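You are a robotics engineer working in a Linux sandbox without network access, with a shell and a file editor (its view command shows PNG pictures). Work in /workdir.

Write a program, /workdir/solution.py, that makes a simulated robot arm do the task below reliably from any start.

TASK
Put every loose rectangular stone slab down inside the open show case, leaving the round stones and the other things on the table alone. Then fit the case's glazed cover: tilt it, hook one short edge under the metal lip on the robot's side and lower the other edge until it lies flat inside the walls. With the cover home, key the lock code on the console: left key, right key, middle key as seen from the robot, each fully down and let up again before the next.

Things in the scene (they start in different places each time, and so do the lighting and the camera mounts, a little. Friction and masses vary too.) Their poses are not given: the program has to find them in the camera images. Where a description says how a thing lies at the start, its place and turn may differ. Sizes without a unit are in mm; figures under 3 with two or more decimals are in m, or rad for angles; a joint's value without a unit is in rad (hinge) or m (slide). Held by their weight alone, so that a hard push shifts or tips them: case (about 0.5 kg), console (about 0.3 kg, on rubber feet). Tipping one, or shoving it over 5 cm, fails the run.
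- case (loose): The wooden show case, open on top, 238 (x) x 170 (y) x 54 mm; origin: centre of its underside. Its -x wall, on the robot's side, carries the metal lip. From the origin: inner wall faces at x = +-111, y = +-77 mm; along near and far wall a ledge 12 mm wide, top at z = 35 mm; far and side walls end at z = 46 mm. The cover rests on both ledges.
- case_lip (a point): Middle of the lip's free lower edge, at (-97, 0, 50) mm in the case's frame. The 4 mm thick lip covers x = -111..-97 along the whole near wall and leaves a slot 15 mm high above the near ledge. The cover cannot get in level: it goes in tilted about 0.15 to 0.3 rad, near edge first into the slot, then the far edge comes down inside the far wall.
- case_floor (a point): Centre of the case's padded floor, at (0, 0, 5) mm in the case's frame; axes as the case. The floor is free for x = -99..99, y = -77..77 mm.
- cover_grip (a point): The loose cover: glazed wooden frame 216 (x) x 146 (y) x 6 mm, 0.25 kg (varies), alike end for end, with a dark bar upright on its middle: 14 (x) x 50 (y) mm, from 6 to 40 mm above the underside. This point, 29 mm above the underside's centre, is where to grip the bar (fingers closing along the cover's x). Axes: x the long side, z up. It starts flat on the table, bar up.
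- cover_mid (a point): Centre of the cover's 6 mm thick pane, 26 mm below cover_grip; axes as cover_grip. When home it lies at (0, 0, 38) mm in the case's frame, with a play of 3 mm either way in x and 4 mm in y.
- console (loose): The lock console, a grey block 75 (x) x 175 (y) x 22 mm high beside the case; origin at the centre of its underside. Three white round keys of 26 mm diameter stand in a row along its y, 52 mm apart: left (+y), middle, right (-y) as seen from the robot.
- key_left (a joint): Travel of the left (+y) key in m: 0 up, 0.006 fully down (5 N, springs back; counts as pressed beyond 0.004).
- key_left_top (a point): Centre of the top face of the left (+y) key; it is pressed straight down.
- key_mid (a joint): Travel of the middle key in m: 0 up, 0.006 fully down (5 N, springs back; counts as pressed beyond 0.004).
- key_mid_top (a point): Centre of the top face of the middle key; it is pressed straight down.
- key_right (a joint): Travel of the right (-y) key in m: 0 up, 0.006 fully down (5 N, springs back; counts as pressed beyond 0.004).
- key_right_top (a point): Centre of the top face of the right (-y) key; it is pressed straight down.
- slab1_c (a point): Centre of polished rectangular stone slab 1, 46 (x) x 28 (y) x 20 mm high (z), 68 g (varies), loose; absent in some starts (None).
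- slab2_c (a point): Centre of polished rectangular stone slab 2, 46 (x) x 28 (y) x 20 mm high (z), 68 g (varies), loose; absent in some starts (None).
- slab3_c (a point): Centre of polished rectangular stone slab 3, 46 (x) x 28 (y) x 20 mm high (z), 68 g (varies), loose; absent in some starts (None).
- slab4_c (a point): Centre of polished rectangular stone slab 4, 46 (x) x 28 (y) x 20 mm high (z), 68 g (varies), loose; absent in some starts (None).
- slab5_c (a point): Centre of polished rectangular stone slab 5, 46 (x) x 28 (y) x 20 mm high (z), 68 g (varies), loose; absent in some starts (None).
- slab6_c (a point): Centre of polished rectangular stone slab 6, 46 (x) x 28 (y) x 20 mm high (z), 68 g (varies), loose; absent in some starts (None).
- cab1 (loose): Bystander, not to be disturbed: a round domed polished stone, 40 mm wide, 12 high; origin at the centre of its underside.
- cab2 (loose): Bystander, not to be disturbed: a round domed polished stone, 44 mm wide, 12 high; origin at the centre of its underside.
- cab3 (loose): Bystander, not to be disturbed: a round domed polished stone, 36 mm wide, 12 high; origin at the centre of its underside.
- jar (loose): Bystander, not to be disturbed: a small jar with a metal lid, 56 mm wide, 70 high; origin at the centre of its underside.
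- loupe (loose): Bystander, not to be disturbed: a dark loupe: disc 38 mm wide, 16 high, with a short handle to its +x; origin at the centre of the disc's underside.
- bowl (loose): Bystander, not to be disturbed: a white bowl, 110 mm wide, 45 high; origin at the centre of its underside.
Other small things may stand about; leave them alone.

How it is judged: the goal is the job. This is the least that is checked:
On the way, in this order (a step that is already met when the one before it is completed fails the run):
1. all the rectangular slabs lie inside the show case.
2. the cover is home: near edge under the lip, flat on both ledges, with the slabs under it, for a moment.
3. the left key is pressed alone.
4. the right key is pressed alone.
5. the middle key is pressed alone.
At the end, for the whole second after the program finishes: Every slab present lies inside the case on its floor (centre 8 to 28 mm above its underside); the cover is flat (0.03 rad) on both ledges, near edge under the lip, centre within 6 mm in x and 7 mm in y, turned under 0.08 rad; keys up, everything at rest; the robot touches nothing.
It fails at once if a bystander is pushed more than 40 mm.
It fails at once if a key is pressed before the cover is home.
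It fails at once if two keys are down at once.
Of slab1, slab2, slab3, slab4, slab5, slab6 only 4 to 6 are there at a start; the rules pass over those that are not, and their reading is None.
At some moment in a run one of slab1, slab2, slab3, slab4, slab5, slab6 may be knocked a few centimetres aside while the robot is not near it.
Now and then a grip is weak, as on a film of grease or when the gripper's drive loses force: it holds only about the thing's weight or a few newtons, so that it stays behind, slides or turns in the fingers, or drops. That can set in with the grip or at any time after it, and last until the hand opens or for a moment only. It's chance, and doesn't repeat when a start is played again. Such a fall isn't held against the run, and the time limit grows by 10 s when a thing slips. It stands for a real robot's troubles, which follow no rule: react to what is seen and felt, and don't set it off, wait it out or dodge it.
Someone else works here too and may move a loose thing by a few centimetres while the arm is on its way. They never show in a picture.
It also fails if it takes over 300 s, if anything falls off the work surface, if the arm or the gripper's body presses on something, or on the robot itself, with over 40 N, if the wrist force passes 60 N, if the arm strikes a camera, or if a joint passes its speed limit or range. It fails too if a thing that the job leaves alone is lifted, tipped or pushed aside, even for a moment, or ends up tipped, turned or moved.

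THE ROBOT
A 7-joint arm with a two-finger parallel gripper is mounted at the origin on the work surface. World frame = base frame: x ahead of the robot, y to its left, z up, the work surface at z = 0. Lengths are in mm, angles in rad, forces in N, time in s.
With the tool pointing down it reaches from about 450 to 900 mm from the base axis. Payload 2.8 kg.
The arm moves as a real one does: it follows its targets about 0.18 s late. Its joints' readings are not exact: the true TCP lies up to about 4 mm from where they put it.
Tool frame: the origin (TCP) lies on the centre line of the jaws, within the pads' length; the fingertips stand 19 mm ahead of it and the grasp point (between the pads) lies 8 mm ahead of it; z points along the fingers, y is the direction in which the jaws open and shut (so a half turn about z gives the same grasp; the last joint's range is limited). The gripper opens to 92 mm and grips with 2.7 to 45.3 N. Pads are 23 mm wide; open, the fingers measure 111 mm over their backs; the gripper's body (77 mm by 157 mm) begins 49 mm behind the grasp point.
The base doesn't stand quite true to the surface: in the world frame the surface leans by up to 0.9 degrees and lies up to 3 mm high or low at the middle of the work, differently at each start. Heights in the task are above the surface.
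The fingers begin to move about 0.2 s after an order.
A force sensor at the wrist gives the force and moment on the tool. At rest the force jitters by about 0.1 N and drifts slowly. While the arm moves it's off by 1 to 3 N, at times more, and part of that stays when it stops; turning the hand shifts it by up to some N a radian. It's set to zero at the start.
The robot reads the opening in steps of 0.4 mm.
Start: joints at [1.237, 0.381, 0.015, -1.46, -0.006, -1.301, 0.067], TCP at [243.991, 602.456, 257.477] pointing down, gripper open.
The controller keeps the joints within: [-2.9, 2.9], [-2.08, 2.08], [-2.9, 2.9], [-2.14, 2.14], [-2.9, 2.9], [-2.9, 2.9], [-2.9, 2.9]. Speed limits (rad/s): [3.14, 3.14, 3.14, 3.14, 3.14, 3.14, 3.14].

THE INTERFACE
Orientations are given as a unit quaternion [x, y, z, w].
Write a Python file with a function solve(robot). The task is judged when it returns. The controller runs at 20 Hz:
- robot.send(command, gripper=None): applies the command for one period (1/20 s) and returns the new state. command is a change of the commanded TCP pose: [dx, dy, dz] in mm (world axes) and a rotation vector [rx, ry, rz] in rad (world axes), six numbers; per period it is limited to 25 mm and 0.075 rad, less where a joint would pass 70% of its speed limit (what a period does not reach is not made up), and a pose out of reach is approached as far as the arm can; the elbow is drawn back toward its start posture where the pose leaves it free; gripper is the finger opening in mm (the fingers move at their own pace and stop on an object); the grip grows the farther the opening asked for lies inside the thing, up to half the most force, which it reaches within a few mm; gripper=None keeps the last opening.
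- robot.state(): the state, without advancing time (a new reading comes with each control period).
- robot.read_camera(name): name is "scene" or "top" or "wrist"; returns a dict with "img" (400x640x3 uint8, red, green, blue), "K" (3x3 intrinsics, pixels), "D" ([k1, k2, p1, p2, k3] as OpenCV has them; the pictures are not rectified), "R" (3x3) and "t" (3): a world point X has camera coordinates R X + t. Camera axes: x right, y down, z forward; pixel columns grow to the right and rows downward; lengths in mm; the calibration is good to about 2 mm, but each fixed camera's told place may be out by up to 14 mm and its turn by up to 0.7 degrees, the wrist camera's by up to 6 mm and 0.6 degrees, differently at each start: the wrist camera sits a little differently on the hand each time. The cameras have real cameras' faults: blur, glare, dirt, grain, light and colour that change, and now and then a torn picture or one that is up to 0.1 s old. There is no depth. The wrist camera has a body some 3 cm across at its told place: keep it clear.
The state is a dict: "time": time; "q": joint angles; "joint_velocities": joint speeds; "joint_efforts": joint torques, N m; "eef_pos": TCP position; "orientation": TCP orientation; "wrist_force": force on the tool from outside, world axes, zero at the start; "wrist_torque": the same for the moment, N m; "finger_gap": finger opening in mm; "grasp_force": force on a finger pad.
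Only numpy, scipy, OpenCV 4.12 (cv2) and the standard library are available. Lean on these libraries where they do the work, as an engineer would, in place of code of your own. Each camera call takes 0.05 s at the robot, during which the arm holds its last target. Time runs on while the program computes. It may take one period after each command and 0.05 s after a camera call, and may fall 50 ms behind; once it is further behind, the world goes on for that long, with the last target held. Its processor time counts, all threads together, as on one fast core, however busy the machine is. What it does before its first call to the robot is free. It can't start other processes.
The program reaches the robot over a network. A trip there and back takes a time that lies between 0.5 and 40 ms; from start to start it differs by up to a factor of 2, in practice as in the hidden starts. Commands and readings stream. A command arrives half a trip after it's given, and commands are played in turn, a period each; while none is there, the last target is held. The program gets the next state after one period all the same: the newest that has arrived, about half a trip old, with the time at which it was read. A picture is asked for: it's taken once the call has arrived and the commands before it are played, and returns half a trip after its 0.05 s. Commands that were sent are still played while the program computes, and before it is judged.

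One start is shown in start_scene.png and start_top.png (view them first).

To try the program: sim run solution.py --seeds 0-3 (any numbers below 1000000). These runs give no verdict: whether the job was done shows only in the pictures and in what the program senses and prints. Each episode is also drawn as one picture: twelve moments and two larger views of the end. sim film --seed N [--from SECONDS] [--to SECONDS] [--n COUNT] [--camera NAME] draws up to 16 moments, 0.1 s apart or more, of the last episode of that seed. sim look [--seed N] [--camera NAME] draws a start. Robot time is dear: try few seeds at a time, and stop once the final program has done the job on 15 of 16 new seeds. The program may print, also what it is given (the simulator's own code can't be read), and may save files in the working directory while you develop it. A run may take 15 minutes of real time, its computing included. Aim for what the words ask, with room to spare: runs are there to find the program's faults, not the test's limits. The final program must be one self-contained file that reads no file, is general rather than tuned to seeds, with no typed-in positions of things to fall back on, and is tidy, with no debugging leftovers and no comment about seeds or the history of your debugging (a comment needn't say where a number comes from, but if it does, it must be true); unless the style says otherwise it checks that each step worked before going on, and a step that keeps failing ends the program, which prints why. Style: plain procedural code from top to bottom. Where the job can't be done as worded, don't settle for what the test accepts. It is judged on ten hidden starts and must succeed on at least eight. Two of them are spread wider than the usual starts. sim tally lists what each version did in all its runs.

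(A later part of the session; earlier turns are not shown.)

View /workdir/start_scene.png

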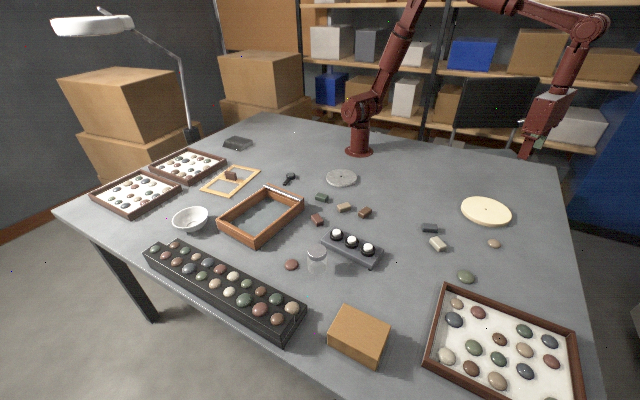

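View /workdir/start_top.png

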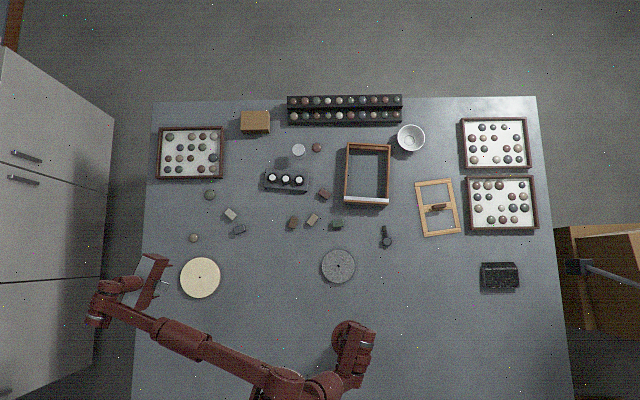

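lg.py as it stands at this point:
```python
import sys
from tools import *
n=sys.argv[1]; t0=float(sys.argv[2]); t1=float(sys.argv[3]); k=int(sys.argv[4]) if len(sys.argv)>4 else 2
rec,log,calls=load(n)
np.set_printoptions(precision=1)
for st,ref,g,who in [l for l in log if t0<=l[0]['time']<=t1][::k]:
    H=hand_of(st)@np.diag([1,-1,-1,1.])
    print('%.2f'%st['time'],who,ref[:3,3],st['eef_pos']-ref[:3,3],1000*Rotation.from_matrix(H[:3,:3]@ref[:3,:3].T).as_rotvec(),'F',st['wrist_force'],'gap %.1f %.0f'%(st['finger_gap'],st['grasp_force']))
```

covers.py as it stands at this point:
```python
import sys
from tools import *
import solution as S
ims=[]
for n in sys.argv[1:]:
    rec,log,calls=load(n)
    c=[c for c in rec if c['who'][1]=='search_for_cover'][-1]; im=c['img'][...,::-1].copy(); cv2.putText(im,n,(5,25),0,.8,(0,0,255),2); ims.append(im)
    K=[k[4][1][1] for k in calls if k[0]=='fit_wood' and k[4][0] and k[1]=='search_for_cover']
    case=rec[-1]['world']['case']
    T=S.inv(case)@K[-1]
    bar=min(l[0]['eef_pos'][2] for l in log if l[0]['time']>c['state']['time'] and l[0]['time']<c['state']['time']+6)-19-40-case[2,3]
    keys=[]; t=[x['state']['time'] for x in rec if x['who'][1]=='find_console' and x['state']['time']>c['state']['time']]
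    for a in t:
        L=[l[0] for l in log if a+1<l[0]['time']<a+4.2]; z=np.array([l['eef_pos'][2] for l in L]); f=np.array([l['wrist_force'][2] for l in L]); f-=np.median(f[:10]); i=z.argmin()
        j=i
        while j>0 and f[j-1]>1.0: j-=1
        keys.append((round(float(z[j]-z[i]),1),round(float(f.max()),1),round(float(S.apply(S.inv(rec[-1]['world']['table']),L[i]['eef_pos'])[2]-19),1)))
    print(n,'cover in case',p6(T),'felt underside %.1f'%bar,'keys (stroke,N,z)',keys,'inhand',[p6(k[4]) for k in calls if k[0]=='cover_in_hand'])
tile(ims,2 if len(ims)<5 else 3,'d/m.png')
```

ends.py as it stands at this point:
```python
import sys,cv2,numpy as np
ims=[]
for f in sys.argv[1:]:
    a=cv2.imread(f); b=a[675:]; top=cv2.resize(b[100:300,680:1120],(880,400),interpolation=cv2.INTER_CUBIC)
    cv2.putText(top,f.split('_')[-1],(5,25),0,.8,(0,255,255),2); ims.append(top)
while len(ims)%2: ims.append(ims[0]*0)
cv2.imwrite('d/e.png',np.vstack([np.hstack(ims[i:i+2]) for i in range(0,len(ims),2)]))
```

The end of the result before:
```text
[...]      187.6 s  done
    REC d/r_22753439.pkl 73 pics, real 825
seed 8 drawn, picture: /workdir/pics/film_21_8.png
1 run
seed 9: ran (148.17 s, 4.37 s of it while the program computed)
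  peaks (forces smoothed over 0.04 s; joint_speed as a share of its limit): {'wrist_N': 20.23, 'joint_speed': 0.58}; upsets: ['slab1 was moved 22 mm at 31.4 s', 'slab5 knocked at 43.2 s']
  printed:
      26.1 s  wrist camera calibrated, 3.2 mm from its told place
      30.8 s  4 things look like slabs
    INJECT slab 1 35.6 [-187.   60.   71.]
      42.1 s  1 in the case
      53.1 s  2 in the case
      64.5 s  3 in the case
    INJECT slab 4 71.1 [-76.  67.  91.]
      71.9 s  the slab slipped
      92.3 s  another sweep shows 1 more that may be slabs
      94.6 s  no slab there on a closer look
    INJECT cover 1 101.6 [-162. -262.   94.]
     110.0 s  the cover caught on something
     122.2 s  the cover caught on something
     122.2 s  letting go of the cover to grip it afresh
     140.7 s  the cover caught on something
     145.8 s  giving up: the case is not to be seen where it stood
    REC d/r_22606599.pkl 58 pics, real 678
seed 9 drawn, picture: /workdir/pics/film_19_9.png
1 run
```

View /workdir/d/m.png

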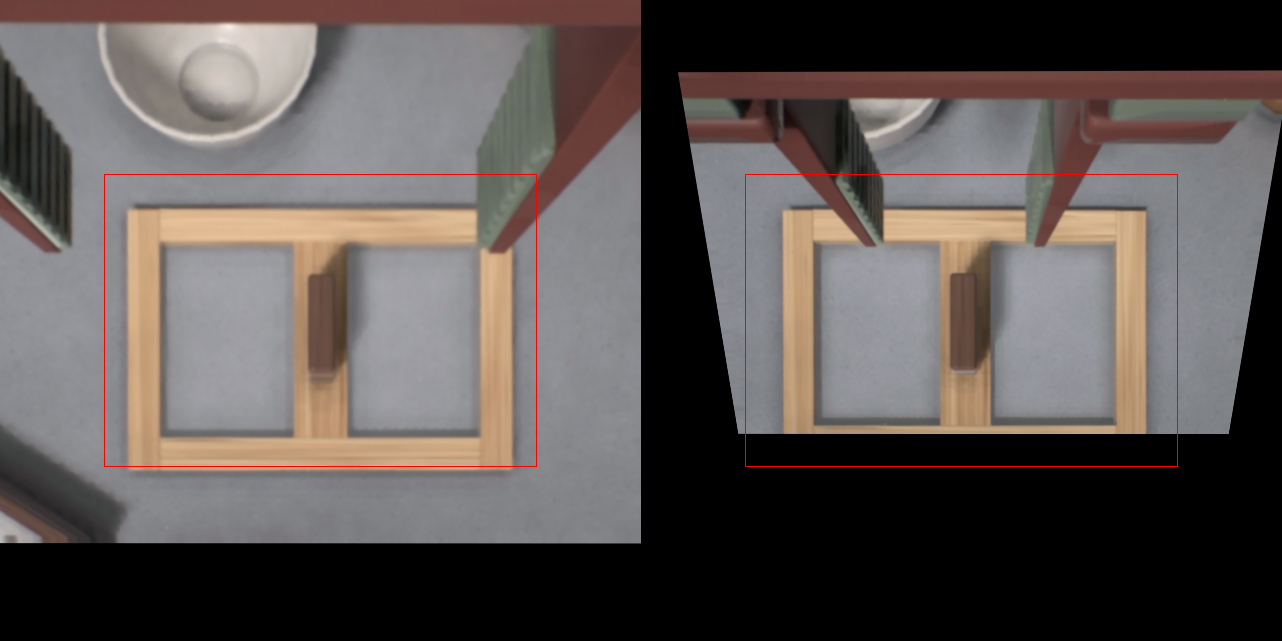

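```bash
cd /workdir; python3 show.py 9 70 150 | cut -c1-220; python3 lg.py 9 105.5 110.2 4
```

View /workdir/pics/film_19_9.png

View /workdir/d/m.png

```text
27 71.9 ['carry_slab', 'stow_slabs'] case_unmoved case 0.89 [631.1   -34.7     0.4    -0.006   0.009   0.078] []
28 73.1 ['look_at', 'find_case'] case_in case 0.94 [632.4   -34.8     0.8    -0.006   0.009   0.081] []
29 75.1 ['look_at', 'take_stock'] []
30 76.1 ['look_at', 'take_stock'] [0.9  0.9  0.89 0.89 0.89 0.89 0.88]
31 79.1 ['sweep', 'clear_table'] []
32 80.6 ['sweep', 'clear_table'] []
33 82.0 ['sweep', 'clear_table'] []
34 83.5 ['sweep', 'clear_table'] []
35 85.0 ['sweep', 'clear_table'] []
36 86.1 ['sweep', 'clear_table'] []
37 87.4 ['sweep', 'clear_table'] []
38 88.6 ['sweep', 'clear_table'] []
39 90.2 ['sweep', 'clear_table'] []
40 91.4 ['sweep', 'clear_table'] [0.6  0.58 0.55 0.53 0.53 0.51 0.5 ]
41 93.7 ['look_at', 'sight_slab'] [0.58 0.43 0.31 0.17 0.17 0.14]
42 94.5 ['look_at', 'sight_slab'] [0.57 0.53 0.44 0.19 0.17]
43
     95.8
     ['look_at', 'find_cover']
     match find_cover 0.90 [ 493.64  -309.371    0.895]
     find_cover cover 1.00 [ 493.5   -309.4      3.3      0.002    0.01     0.905]
     []
44 97.0 ['pick_cover', 'close_case'] pick_cover cover 1.00 [ 493.3   -309.1      3.3      0.       0.01     0.905] []
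45
     104.0
     ['insert_cover', 'close_case']
     cover_in_hand cover 0.88 [660.6   -74.6    70.     -0.001   0.007   0.08 ]
     inhand [ -0.41   -0.966 -42.746   0.007  -0.002   1.571]
     case_unmoved case 0.92 [631.3   -34.4     0.8    -0.006   0.009   0.082]
     []
46
     113.6
     ['insert_cover', 'close_case']
     cover_in_hand cover 0.85 [659.8   -73.9    74.1    -0.008   0.005   0.082]
     inhand [ -0.326  -1.003 -42.857   0.006  -0.004   1.57 ]
     case_unmoved case 0.95 [626.    -34.3     0.7    -0.006   0.009   0.08 ]
     []
47
     114.7
     ['look_at', 'find_case']
     case_in case 0.84 [626.6   -34.7     0.3    -0.006   0.009   0.08 ]
     match case_in 0.33 [619.746 -35.089   0.082]
     case_in case 0.84 [626.6   -34.7     0.4    -0.006   0.009   0.08 ]
     []
48 125.3 ['look_at', 'search_for_cover'] []
49
     126.3
     ['look_at', 'search_for_cover']
     search_for_cover case 0.99 [620.2   -34.2     0.1    -0.006   0.009   0.08 ]
     search_for_cover cover 1.00 [629.6   -34.1    35.7    -0.031  -0.093   0.081]
     []
50 127.5 ['pick_cover', 'close_case'] pick_cover cover 0.97 [629.4   -33.5    35.9    -0.028  -0.094   0.079] []
51
     134.2
     ['insert_cover', 'close_case']
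     cover_in_hand cover 0.95 [648.7   -74.4    73.7     0.008   0.009   0.077]
     inhand [ -0.182  -0.195 -37.349   0.006   0.      1.571]
     case_unmoved case 0.11 [622.2   -34.2    -0.2    -0.006   0.009   0.078]
     []
52
     135.4
     ['look_at', 'find_case']
     case_in case 0.36 [622.7   -46.2     0.6    -0.006   0.009   0.095]
     match case_in 0.26 [610.345  -6.634   0.16 ]
     case_in case 0.30 [613.7    -6.3     0.5    -0.006   0.009   0.176]
     []
53
     136.5
     ['look_at', 'find_case']
     case_in case 0.07 [631.7   -40.2     0.6    -0.006   0.009   0.177]
     match case_in 0.29 [488.478 -88.573   0.24 ]
     case_in case 0.67 [489.    -87.8     2.     -0.005   0.01    0.242]
     []
54
     142.7
     ['insert_cover', 'close_case']
     cover_in_hand cover 0.82 [ 527.1   -123.      78.2     -0.012    0.073    0.25 ]
     inhand [  1.621   2.347 -35.917   0.001   0.065   1.579]
     case_unmoved case 0.53 [488.5   -88.8     2.     -0.005   0.01    0.247]
     []
55
     143.8
     ['look_at', 'find_case']
     case_in case 0.09 [488.7   -82.9     2.     -0.005   0.01    0.206]
     match case_in 0.26 [ 308.855 -123.854    0.242]
     case_in case 0.32 [ 317.1   -128.7      3.7     -0.005    0.01     0.252]
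     []
56
     144.8
     ['look_at', 'find_case']
     case_in case 0.06 [489.3   -84.1     2.     -0.005   0.01    0.216]
     match case_in 0.29 [ 309.814 -127.737    0.242]
     case_in case 0.31 [ 300.5   -131.1      3.8     -0.005    0.01     0.252]
     []
57
     145.8
     ['look_at', 'find_case']
     case_in case 0.08 [488.5   -83.4     2.     -0.005   0.01    0.209]
     match case_in 0.27 [ 310.773 -131.62     0.242]
     case_in case 0.33 [ 317.3   -127.2      3.8     -0.005    0.01     0.252]
     []
105.53 g/move/step [646.9 -32.5 122.2] [0.1 0.4 2. ] [ 0.1 -0.7 -0.2] F [-6.6  0.1 -3.3] gap 13.6 23
105.72 g/move/step [646.9 -32.6 115.8] [0.5 0.6 7.1] [ 0.2 -3.6  0.3] F [-7.   0.4 -2.8] gap 13.6 23
105.92 g/move/step [646.8 -32.6 109.1] [0.2 0.5 7.1] [ 0.2 -1.8  0.3] F [-7.2 -0.  -4. ] gap 13.6 23
106.12 g/move/step [646.8 -32.6 102.7] [0.  0.3 5.9] [-0.   0.4  0.3] F [-6.2  0.7 -3.2] gap 13.6 23
106.33 g/move/step [646.7 -32.7 100.7] [-0.1  0.2  2.1] [-0.   1.3  0.2] F [-6.1  0.1 -3. ] gap 13.6 23
106.53 g/move/step [646.7 -32.7 100.7] [-0.   0.1  0.5] [-0.1  0.8  0.1] F [-6.6  0.3 -3.4] gap 13.6 23
106.72 settle/wait/step [646.7 -32.7 100.7] [-0.   0.1  0.2] [-0.   0.6  0.1] F [-6.5  0.2 -3.5] gap 13.6 23
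106.92 settle/wait/step [646.7 -32.7 100.7] [-0.  0. -0.] [-0.   0.6  0. ] F [-6.8  0.4 -3.6] gap 13.6 23
107.12 g/move/step [645.5 -32.8 100.7] [ 1.   0.1 -0.3] [-0.1  0.8  0.1] F [-6.6  0.1 -3.7] gap 13.6 23
107.33 g/move/step [641.5 -33.1 100.7] [ 2.6  0.3 -1.9] [-0.1  3.2 -0.1] F [-6.8  0.5 -3.7] gap 13.6 23
107.53 g/move/step [637.4 -33.4 100.8] [ 3.4  0.5 -0.5] [ 0.2  0.9 -0.1] F [-6.6 -0.2 -3.7] gap 13.6 23
107.72 g/move/step [633.2 -33.8 100.8] [3.7 0.8 0.5] [ 0.3 -0.7  0.9] F [-6.8 -0.1 -3. ] gap 13.6 23
107.92 g/move/step [629.1 -34.1 100.9] [3.7 0.3 0.7] [-0.1 -1.   0.5] F [-6.9  0.2 -4. ] gap 13.6 23
108.12 g/move/step [624.9 -34.4 100.9] [6.  0.3 1.5] [-0.6 -8.3  0.7] F [-4.  -0.4 -2.9] gap 13.6 23
108.33 g/move/step [622.9 -34.6 100.9] [6.5 0.5 3.2] [ -0.5 -12.3   1. ] F [-0.6  0.1 -2.6] gap 13.6 23
108.53 g/move/step [622.8 -34.6 100.9] [5.1 0.5 2.6] [ -0.4 -10.5   0.7] F [-0.6  0.2 -1.9] gap 13.6 23
108.72 g/move/step [622.9 -34.6 100.8] [5.  0.5 2.8] [ -0.3 -11.1   0.7] F [ 0.7  0.1 -1.5] gap 13.6 23
108.92 g/move/step [623.7 -34.6  99.2] [2.8 0.5 3.7] [  0.8 -17.8   0.4] F [-0.2 -0.3 -1.1] gap 13.6 23
109.12 g/move/step [624.8 -34.5  97. ] [1.6 0.5 4.1] [  1.5 -22.9   0.3] F [-0.3  0.3 -0.6] gap 13.6 23
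109.33 g/move/step [626.  -34.4  94.8] [1.7 0.5 4.4] [  1.6 -25.8   0.2] F [ 1.2 -0.  -0.3] gap 13.6 23
109.53 g/move/step [627.1 -34.3  92.6] [1.7 0.5 4.5] [  1.6 -27.9   0.3] F [ 2.2 -0.6  0.8] gap 13.6 23
109.72 g/move/step [628.1 -34.3  90.6] [1.8 0.6 4.5] [  1.7 -30.    0.3] F [ 2.6 -0.5  2.3] gap 13.6 23
109.92 move/wait/step [629.9 -33.7  95.2] [ 0.2  0.  -0.8] [-0.2  1.3 -0.1] F [-0.3  0.2  1.3] gap 13.6 23
110.12 g/move/step [629.7 -33.7  95.7] [ 0.3  0.  -1. ] [-0.6  1.4 -0.2] F [-0.9  0.2  1.2] gap 13.6 23
```

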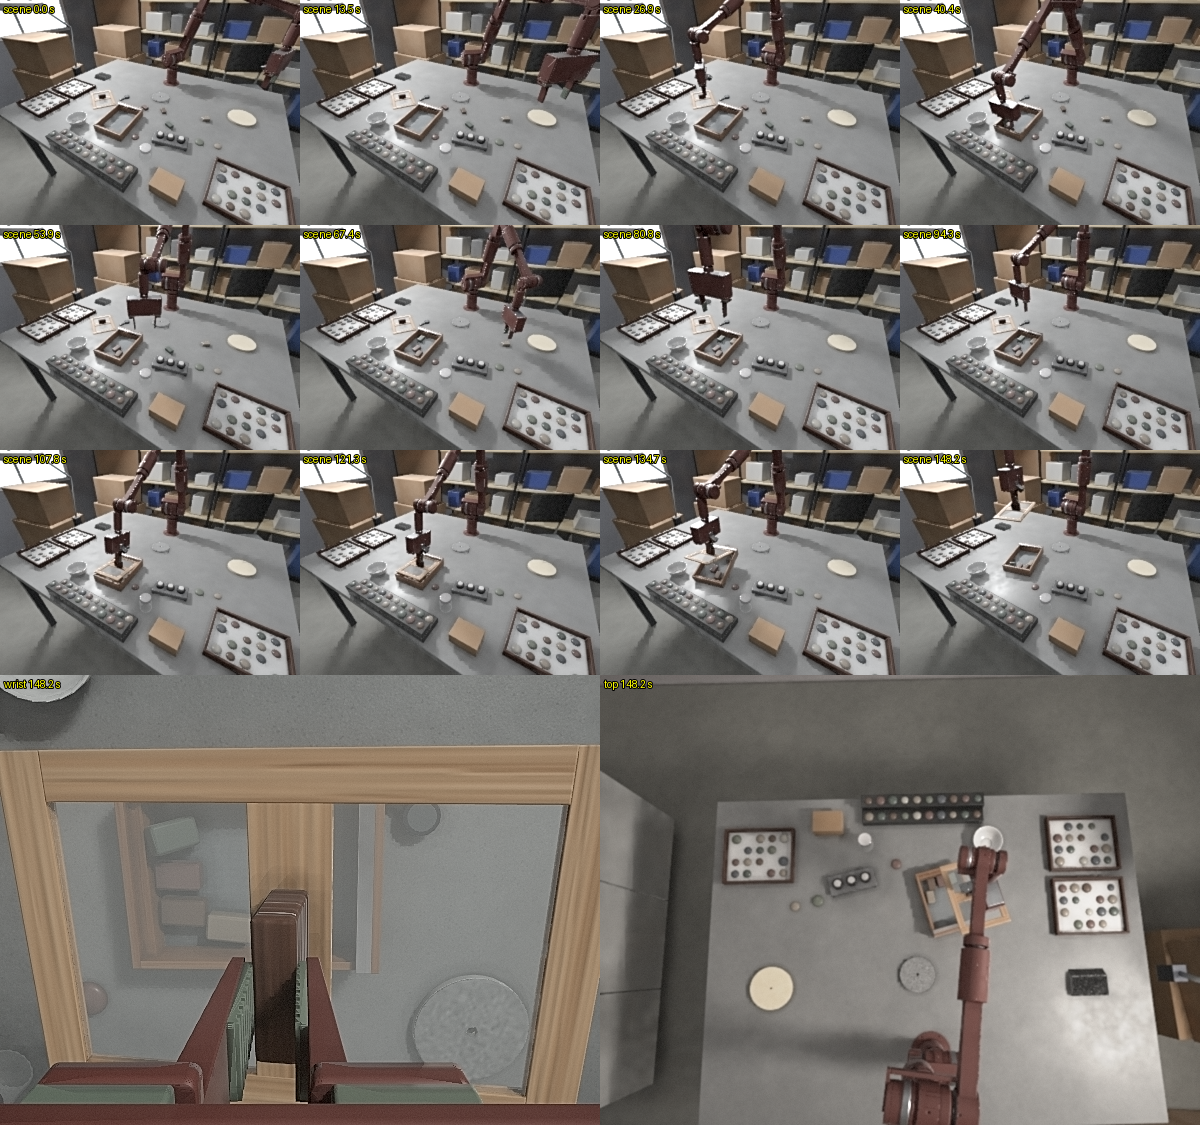

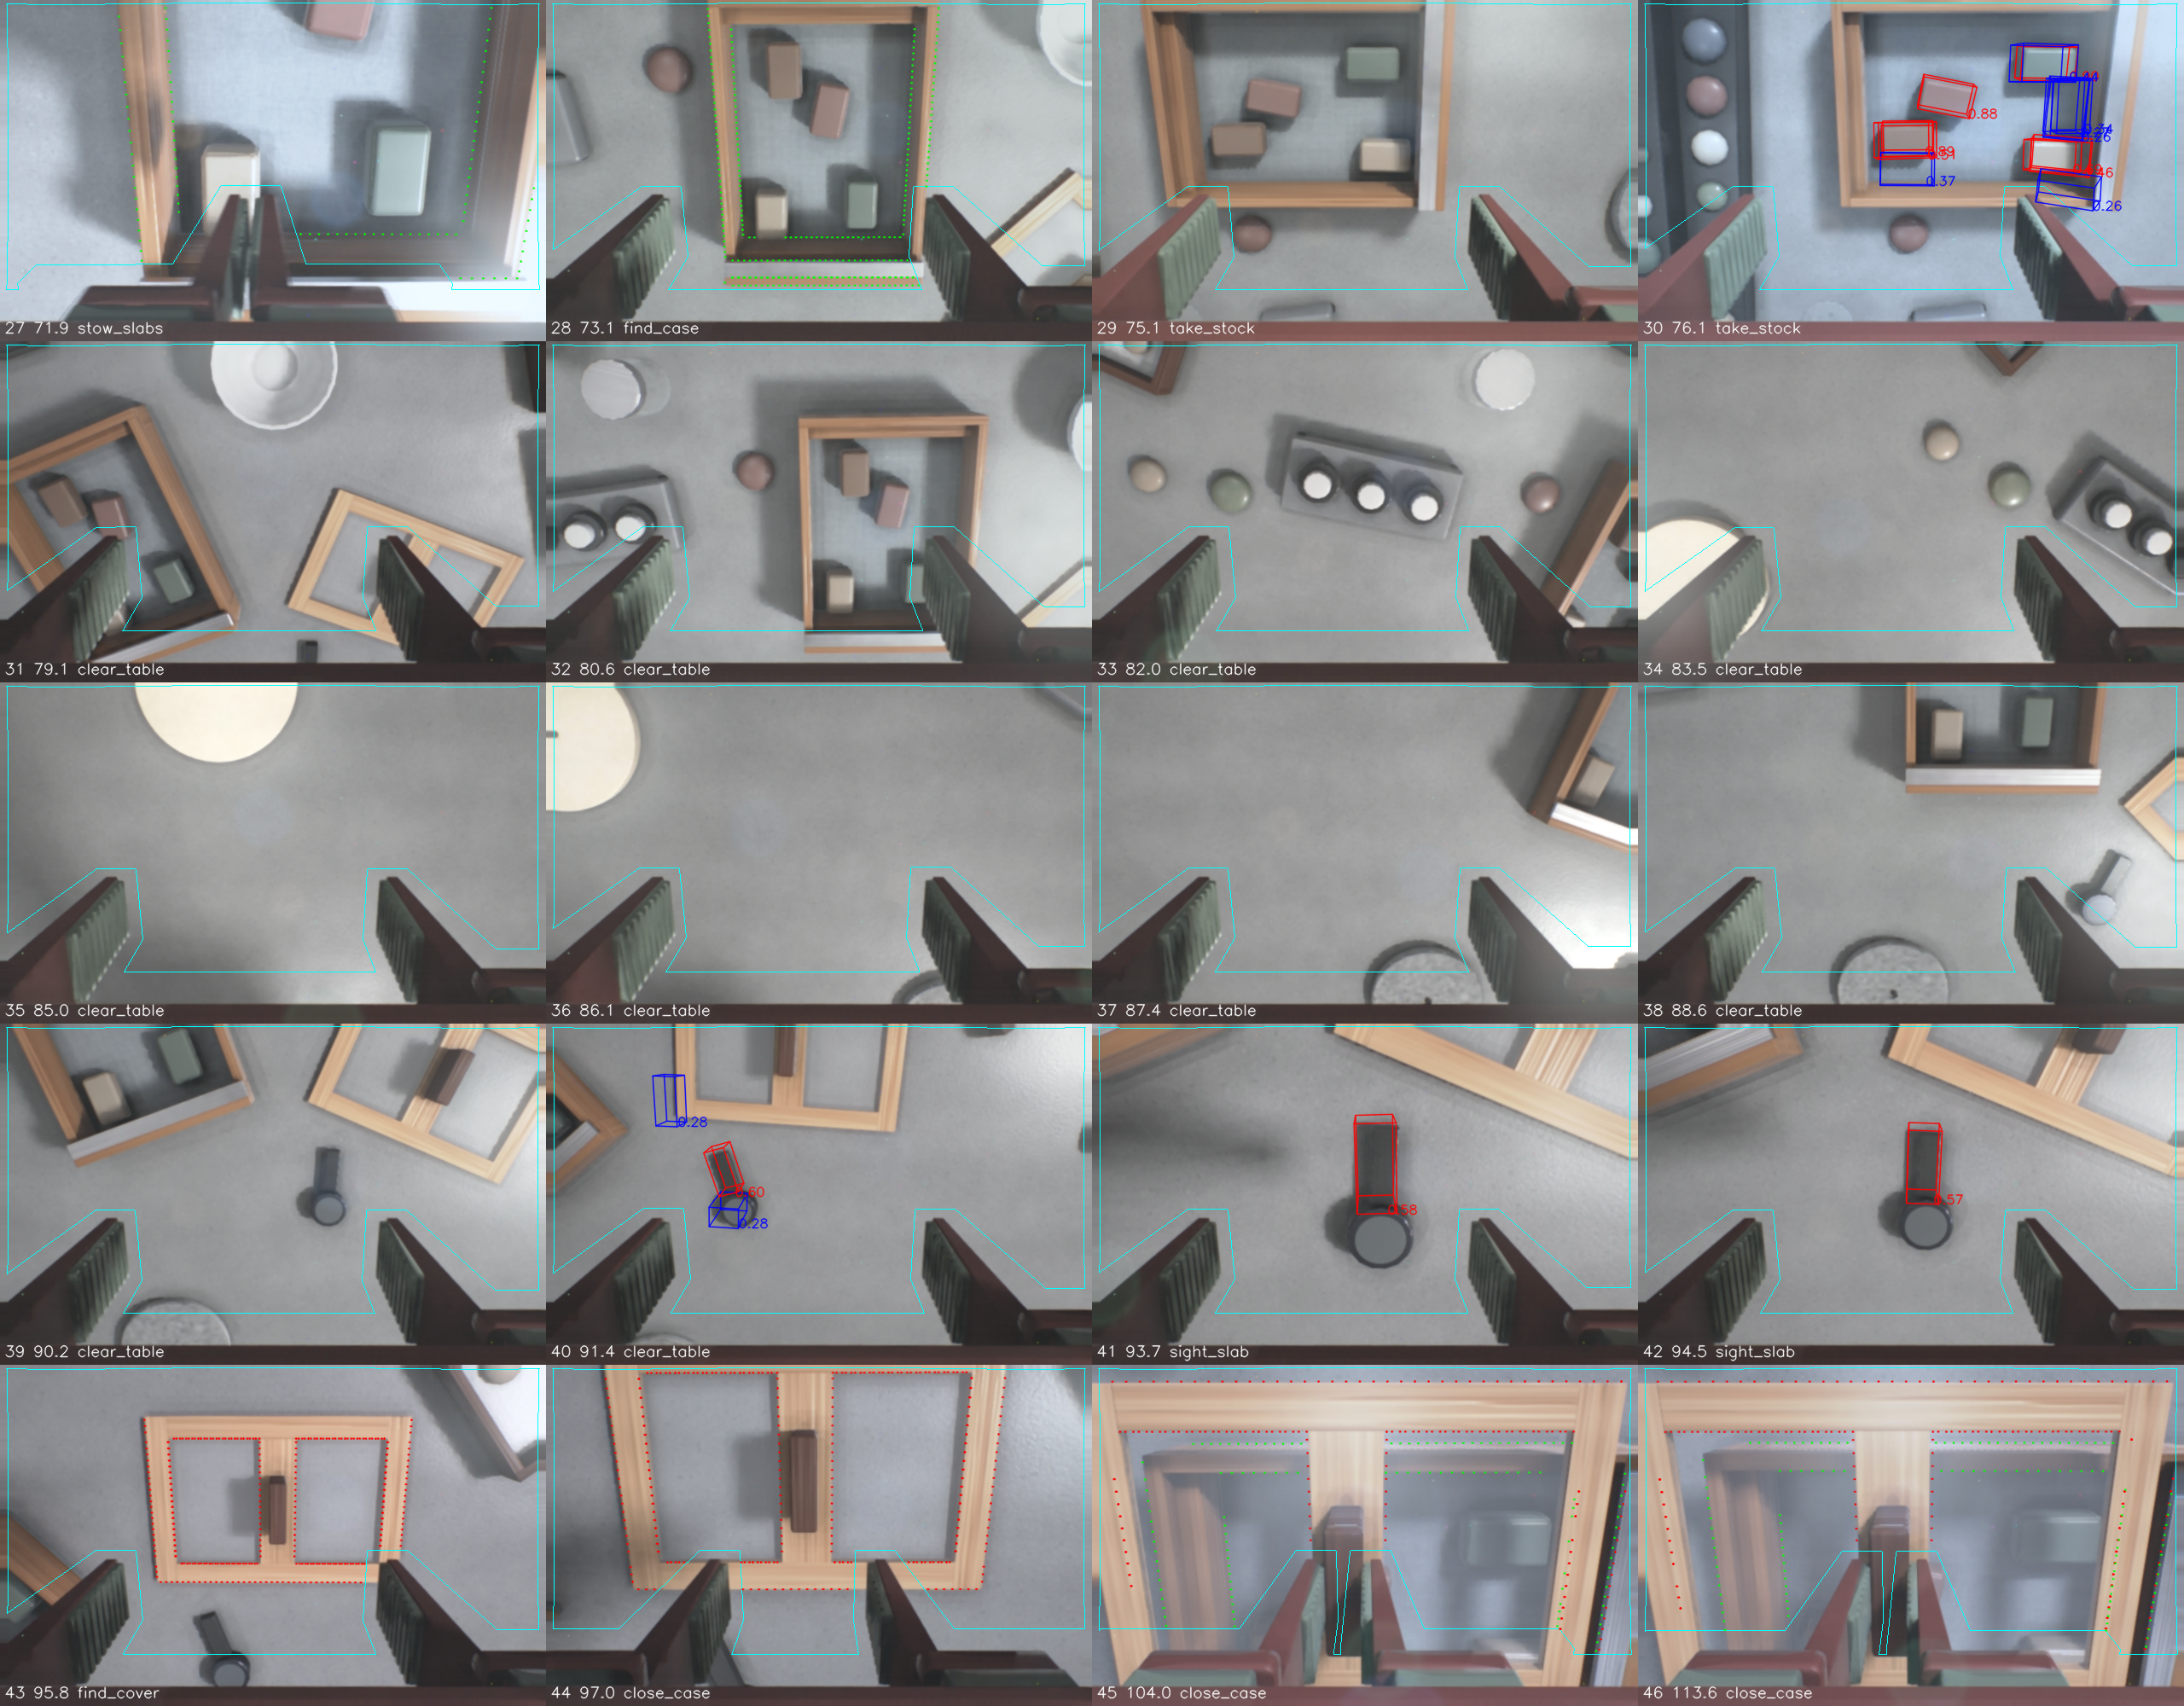

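```bash
cd /workdir; python3 show.py 6 74 84 | cut -c1-200; cp d/m.png d/m3.png; python3 show.py 7 120 134 | cut -c1-200;  cp d/m.png d/m4.png; python3 show.py 8 144 160 | cut -c1-200;  python3 -c "
import cv2,numpy as np
cv2.imwrite('d/m3.png',np.vstack([cv2.imread('d/m3.png'),cv2.imread('d/m4.png'),cv2.imread('d/m.png')]))"; python3 covers.py 6 7 8; python3 ends.py pics/film_{18_6,20_7,21_8}.png;  python3 show.py 8 15 24 | cut -c1-200
```

View /workdir/d/m3.png

```text
31 75.1 ['look_at', 'find_case'] case_in case 1.00 [ 658.2   -129.1      2.3      0.003    0.009   -0.034] []
32 77.2 ['look_at', 'take_stock'] []
33 78.2 ['look_at', 'take_stock'] [0.8  0.8  0.8  0.78 0.77 0.77 0.49]
34 81.4 ['look_at', 'sight_slab'] grip (np.float64(28.0), np.float64(44.012592815331075)) [413.29  246.318  29.267  -0.001   0.009  -0.443] [0.82]
49 122.1 ['look_at', 'search_for_cover'] []
50
     123.5
     ['look_at', 'search_for_cover']
     search_for_cover case 0.91 [649.    -16.8     2.6     0.012  -0.006  -0.079]
     search_for_cover cover 0.18 [665.5   -78.6    71.6     0.176   0.268   0.031]
     match search_for_cover 0.39 [569.619 -60.449   1.334]
     search_for_cover cover 0.23 [573.9   -62.8    33.9    -0.281   0.127   1.396]
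     match search_for_cover 0.40 [ 610.097 -128.524   -0.066]
     search_for_cover cover 0.92 [ 608.6   -133.2     51.5      0.03     0.028   -0.019]
     search_for_cover cover 0.92 [ 608.6   -133.2     51.5      0.03     0.028   -0.019]
     search_for_cover cover 0.92 [ 608.6   -133.2     51.5      0.029    0.028   -0.019]
     search_for_cover cover 0.92 [ 608.6   -133.2     51.5      0.03     0.028   -0.019]
     search_for_cover cover 0.92 [ 608.6   -133.2     51.5      0.03     0.028   -0.019]
     []
51 125.2 ['pick_cover', 'close_case'] pick_cover cover 0.96 [ 608.3   -132.3     51.2      0.031    0.028   -0.02 ] []
52
     130.4
     ['insert_cover', 'close_case']
     cover_in_hand cover 1.00 [669.9   -62.3    76.4     0.017  -0.008  -0.079]
     inhand [ -0.113  -0.187 -36.836   0.003  -0.001   1.572]
     case_unmoved case 0.89 [648.7   -17.      2.      0.012  -0.006  -0.078]
     []
62
     144.2
     ['insert_cover', 'close_case']
     cover_in_hand cover 0.38 [642.5   103.2    74.7     0.001   0.011   0.088]
     cover_in_hand cover 0.39 [642.6   103.     72.9     0.007  -0.007   0.091]
     inhand [ -0.604   0.    -36.138  -0.002  -0.     -1.571]
     []
63 146.6 ['look_at', 'search_for_cover'] []
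64
     147.6
     ['look_at', 'search_for_cover']
     search_for_cover case 0.66 [619.6    68.1     1.      0.001   0.009   0.083]
     search_for_cover cover 0.27 [637.9    96.5    65.8    -0.232   0.299   0.072]
     match search_for_cover 0.39 [666.014 122.522   1.588]
     search_for_cover cover 0.15 [665.7   114.9   -12.6     0.049   0.092   1.599]
     match search_for_cover 0.48 [621.728  58.344  -0.012]
     search_for_cover cover 0.96 [623.9    63.8    51.6    -0.      0.049   0.036]
     search_for_cover cover 0.96 [623.9    63.8    51.6    -0.      0.049   0.036]
     search_for_cover cover 0.96 [623.9    63.8    51.6    -0.      0.049   0.036]
     search_for_cover cover 0.96 [623.9    63.8    51.6    -0.      0.049   0.036]
     search_for_cover cover 0.96 [623.9    63.8    51.6    -0.      0.049   0.036]
     []
65 149.3 ['pick_cover', 'close_case'] pick_cover cover 0.99 [625.1    63.4    50.8    -0.001   0.049   0.036] []
66
     154.3
     ['insert_cover', 'close_case']
     cover_in_hand cover 0.70 [645.5   107.8    76.8     0.011   0.005   0.09 ]
     cover_in_hand cover 0.95 [650.1   107.9    74.4     0.004   0.013   0.088]
     inhand [  0.944  -6.939 -36.623   0.004   0.005  -1.572]
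     case_unmoved case 0.36 [621.1    62.1     1.      0.001   0.009   0.088]
     []
67 155.5 ['look_at', 'find_case'] case_in case 0.90 [619.4    73.      0.7     0.001   0.009   0.086] []
6 cover in case [ 0.081 -1.043 34.347 -0.015 -0.017  0.004] felt underside 35.2 keys (stroke,N,z) [(6.1, 11.5, 38.1), (6.1, 11.5, 38.1), (6.1, 10.7, 38.1)] inhand [array([  0.29 ,  -0.249, -36.641,   0.008,  -0.004,   1.572])]
7 cover in case [-0.243 -0.218 35.678 -0.009 -0.009  0.002] felt underside 34.9 keys (stroke,N,z) [(6.3, 12.4, 38.5), (6.0, 11.9, 38.4), (6.1, 11.7, 38.5)] inhand [array([ -0.113,  -0.187, -36.836,   0.003,  -0.001,   1.572])]
8 cover in case [-2.368 -1.11  36.246  0.002  0.001 -0.007] felt underside 35.3 keys (stroke,N,z) [(6.1, 11.5, 38.0), (6.1, 12.1, 38.1), (6.3, 12.2, 38.0)] inhand [array([ -0.604,   0.   , -36.138,  -0.002,  -0.   ,  -1.571]), array([  0.944,  -6.939, -36.623,   0.004,   0.005,  -1.572])]
11 15.5 ['look_at', 'calibrate'] case_in case 0.99 [601.4    53.4     1.9    -0.008   0.006   0.081] []
12 17.5 ['look_at', 'calibrate'] case_in case 0.99 [603.7    50.2     1.7    -0.001   0.005   0.081] []
13
     19.5
     ['look_at', 'calibrate']
     case_in case 0.52 [611.     58.      1.     -0.006   0.004   0.081]
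     match case_in 0.52 [630.66   64.46    0.081]
     case_in case 0.71 [635.8    69.      1.9    -0.006   0.002   0.083]
     []
14
     21.5
     ['look_at', 'calibrate']
     case_in case 0.65 [636.4    70.4     3.7    -0.014   0.003   0.081]
     match case_in 0.56 [603.863  66.347   0.083]
     case_in case 0.99 [613.6    69.3     1.8     0.001   0.01    0.083]
     mount 0.82 [609.481  59.805   1.695   0.001   0.009   0.08 ]
     []
```

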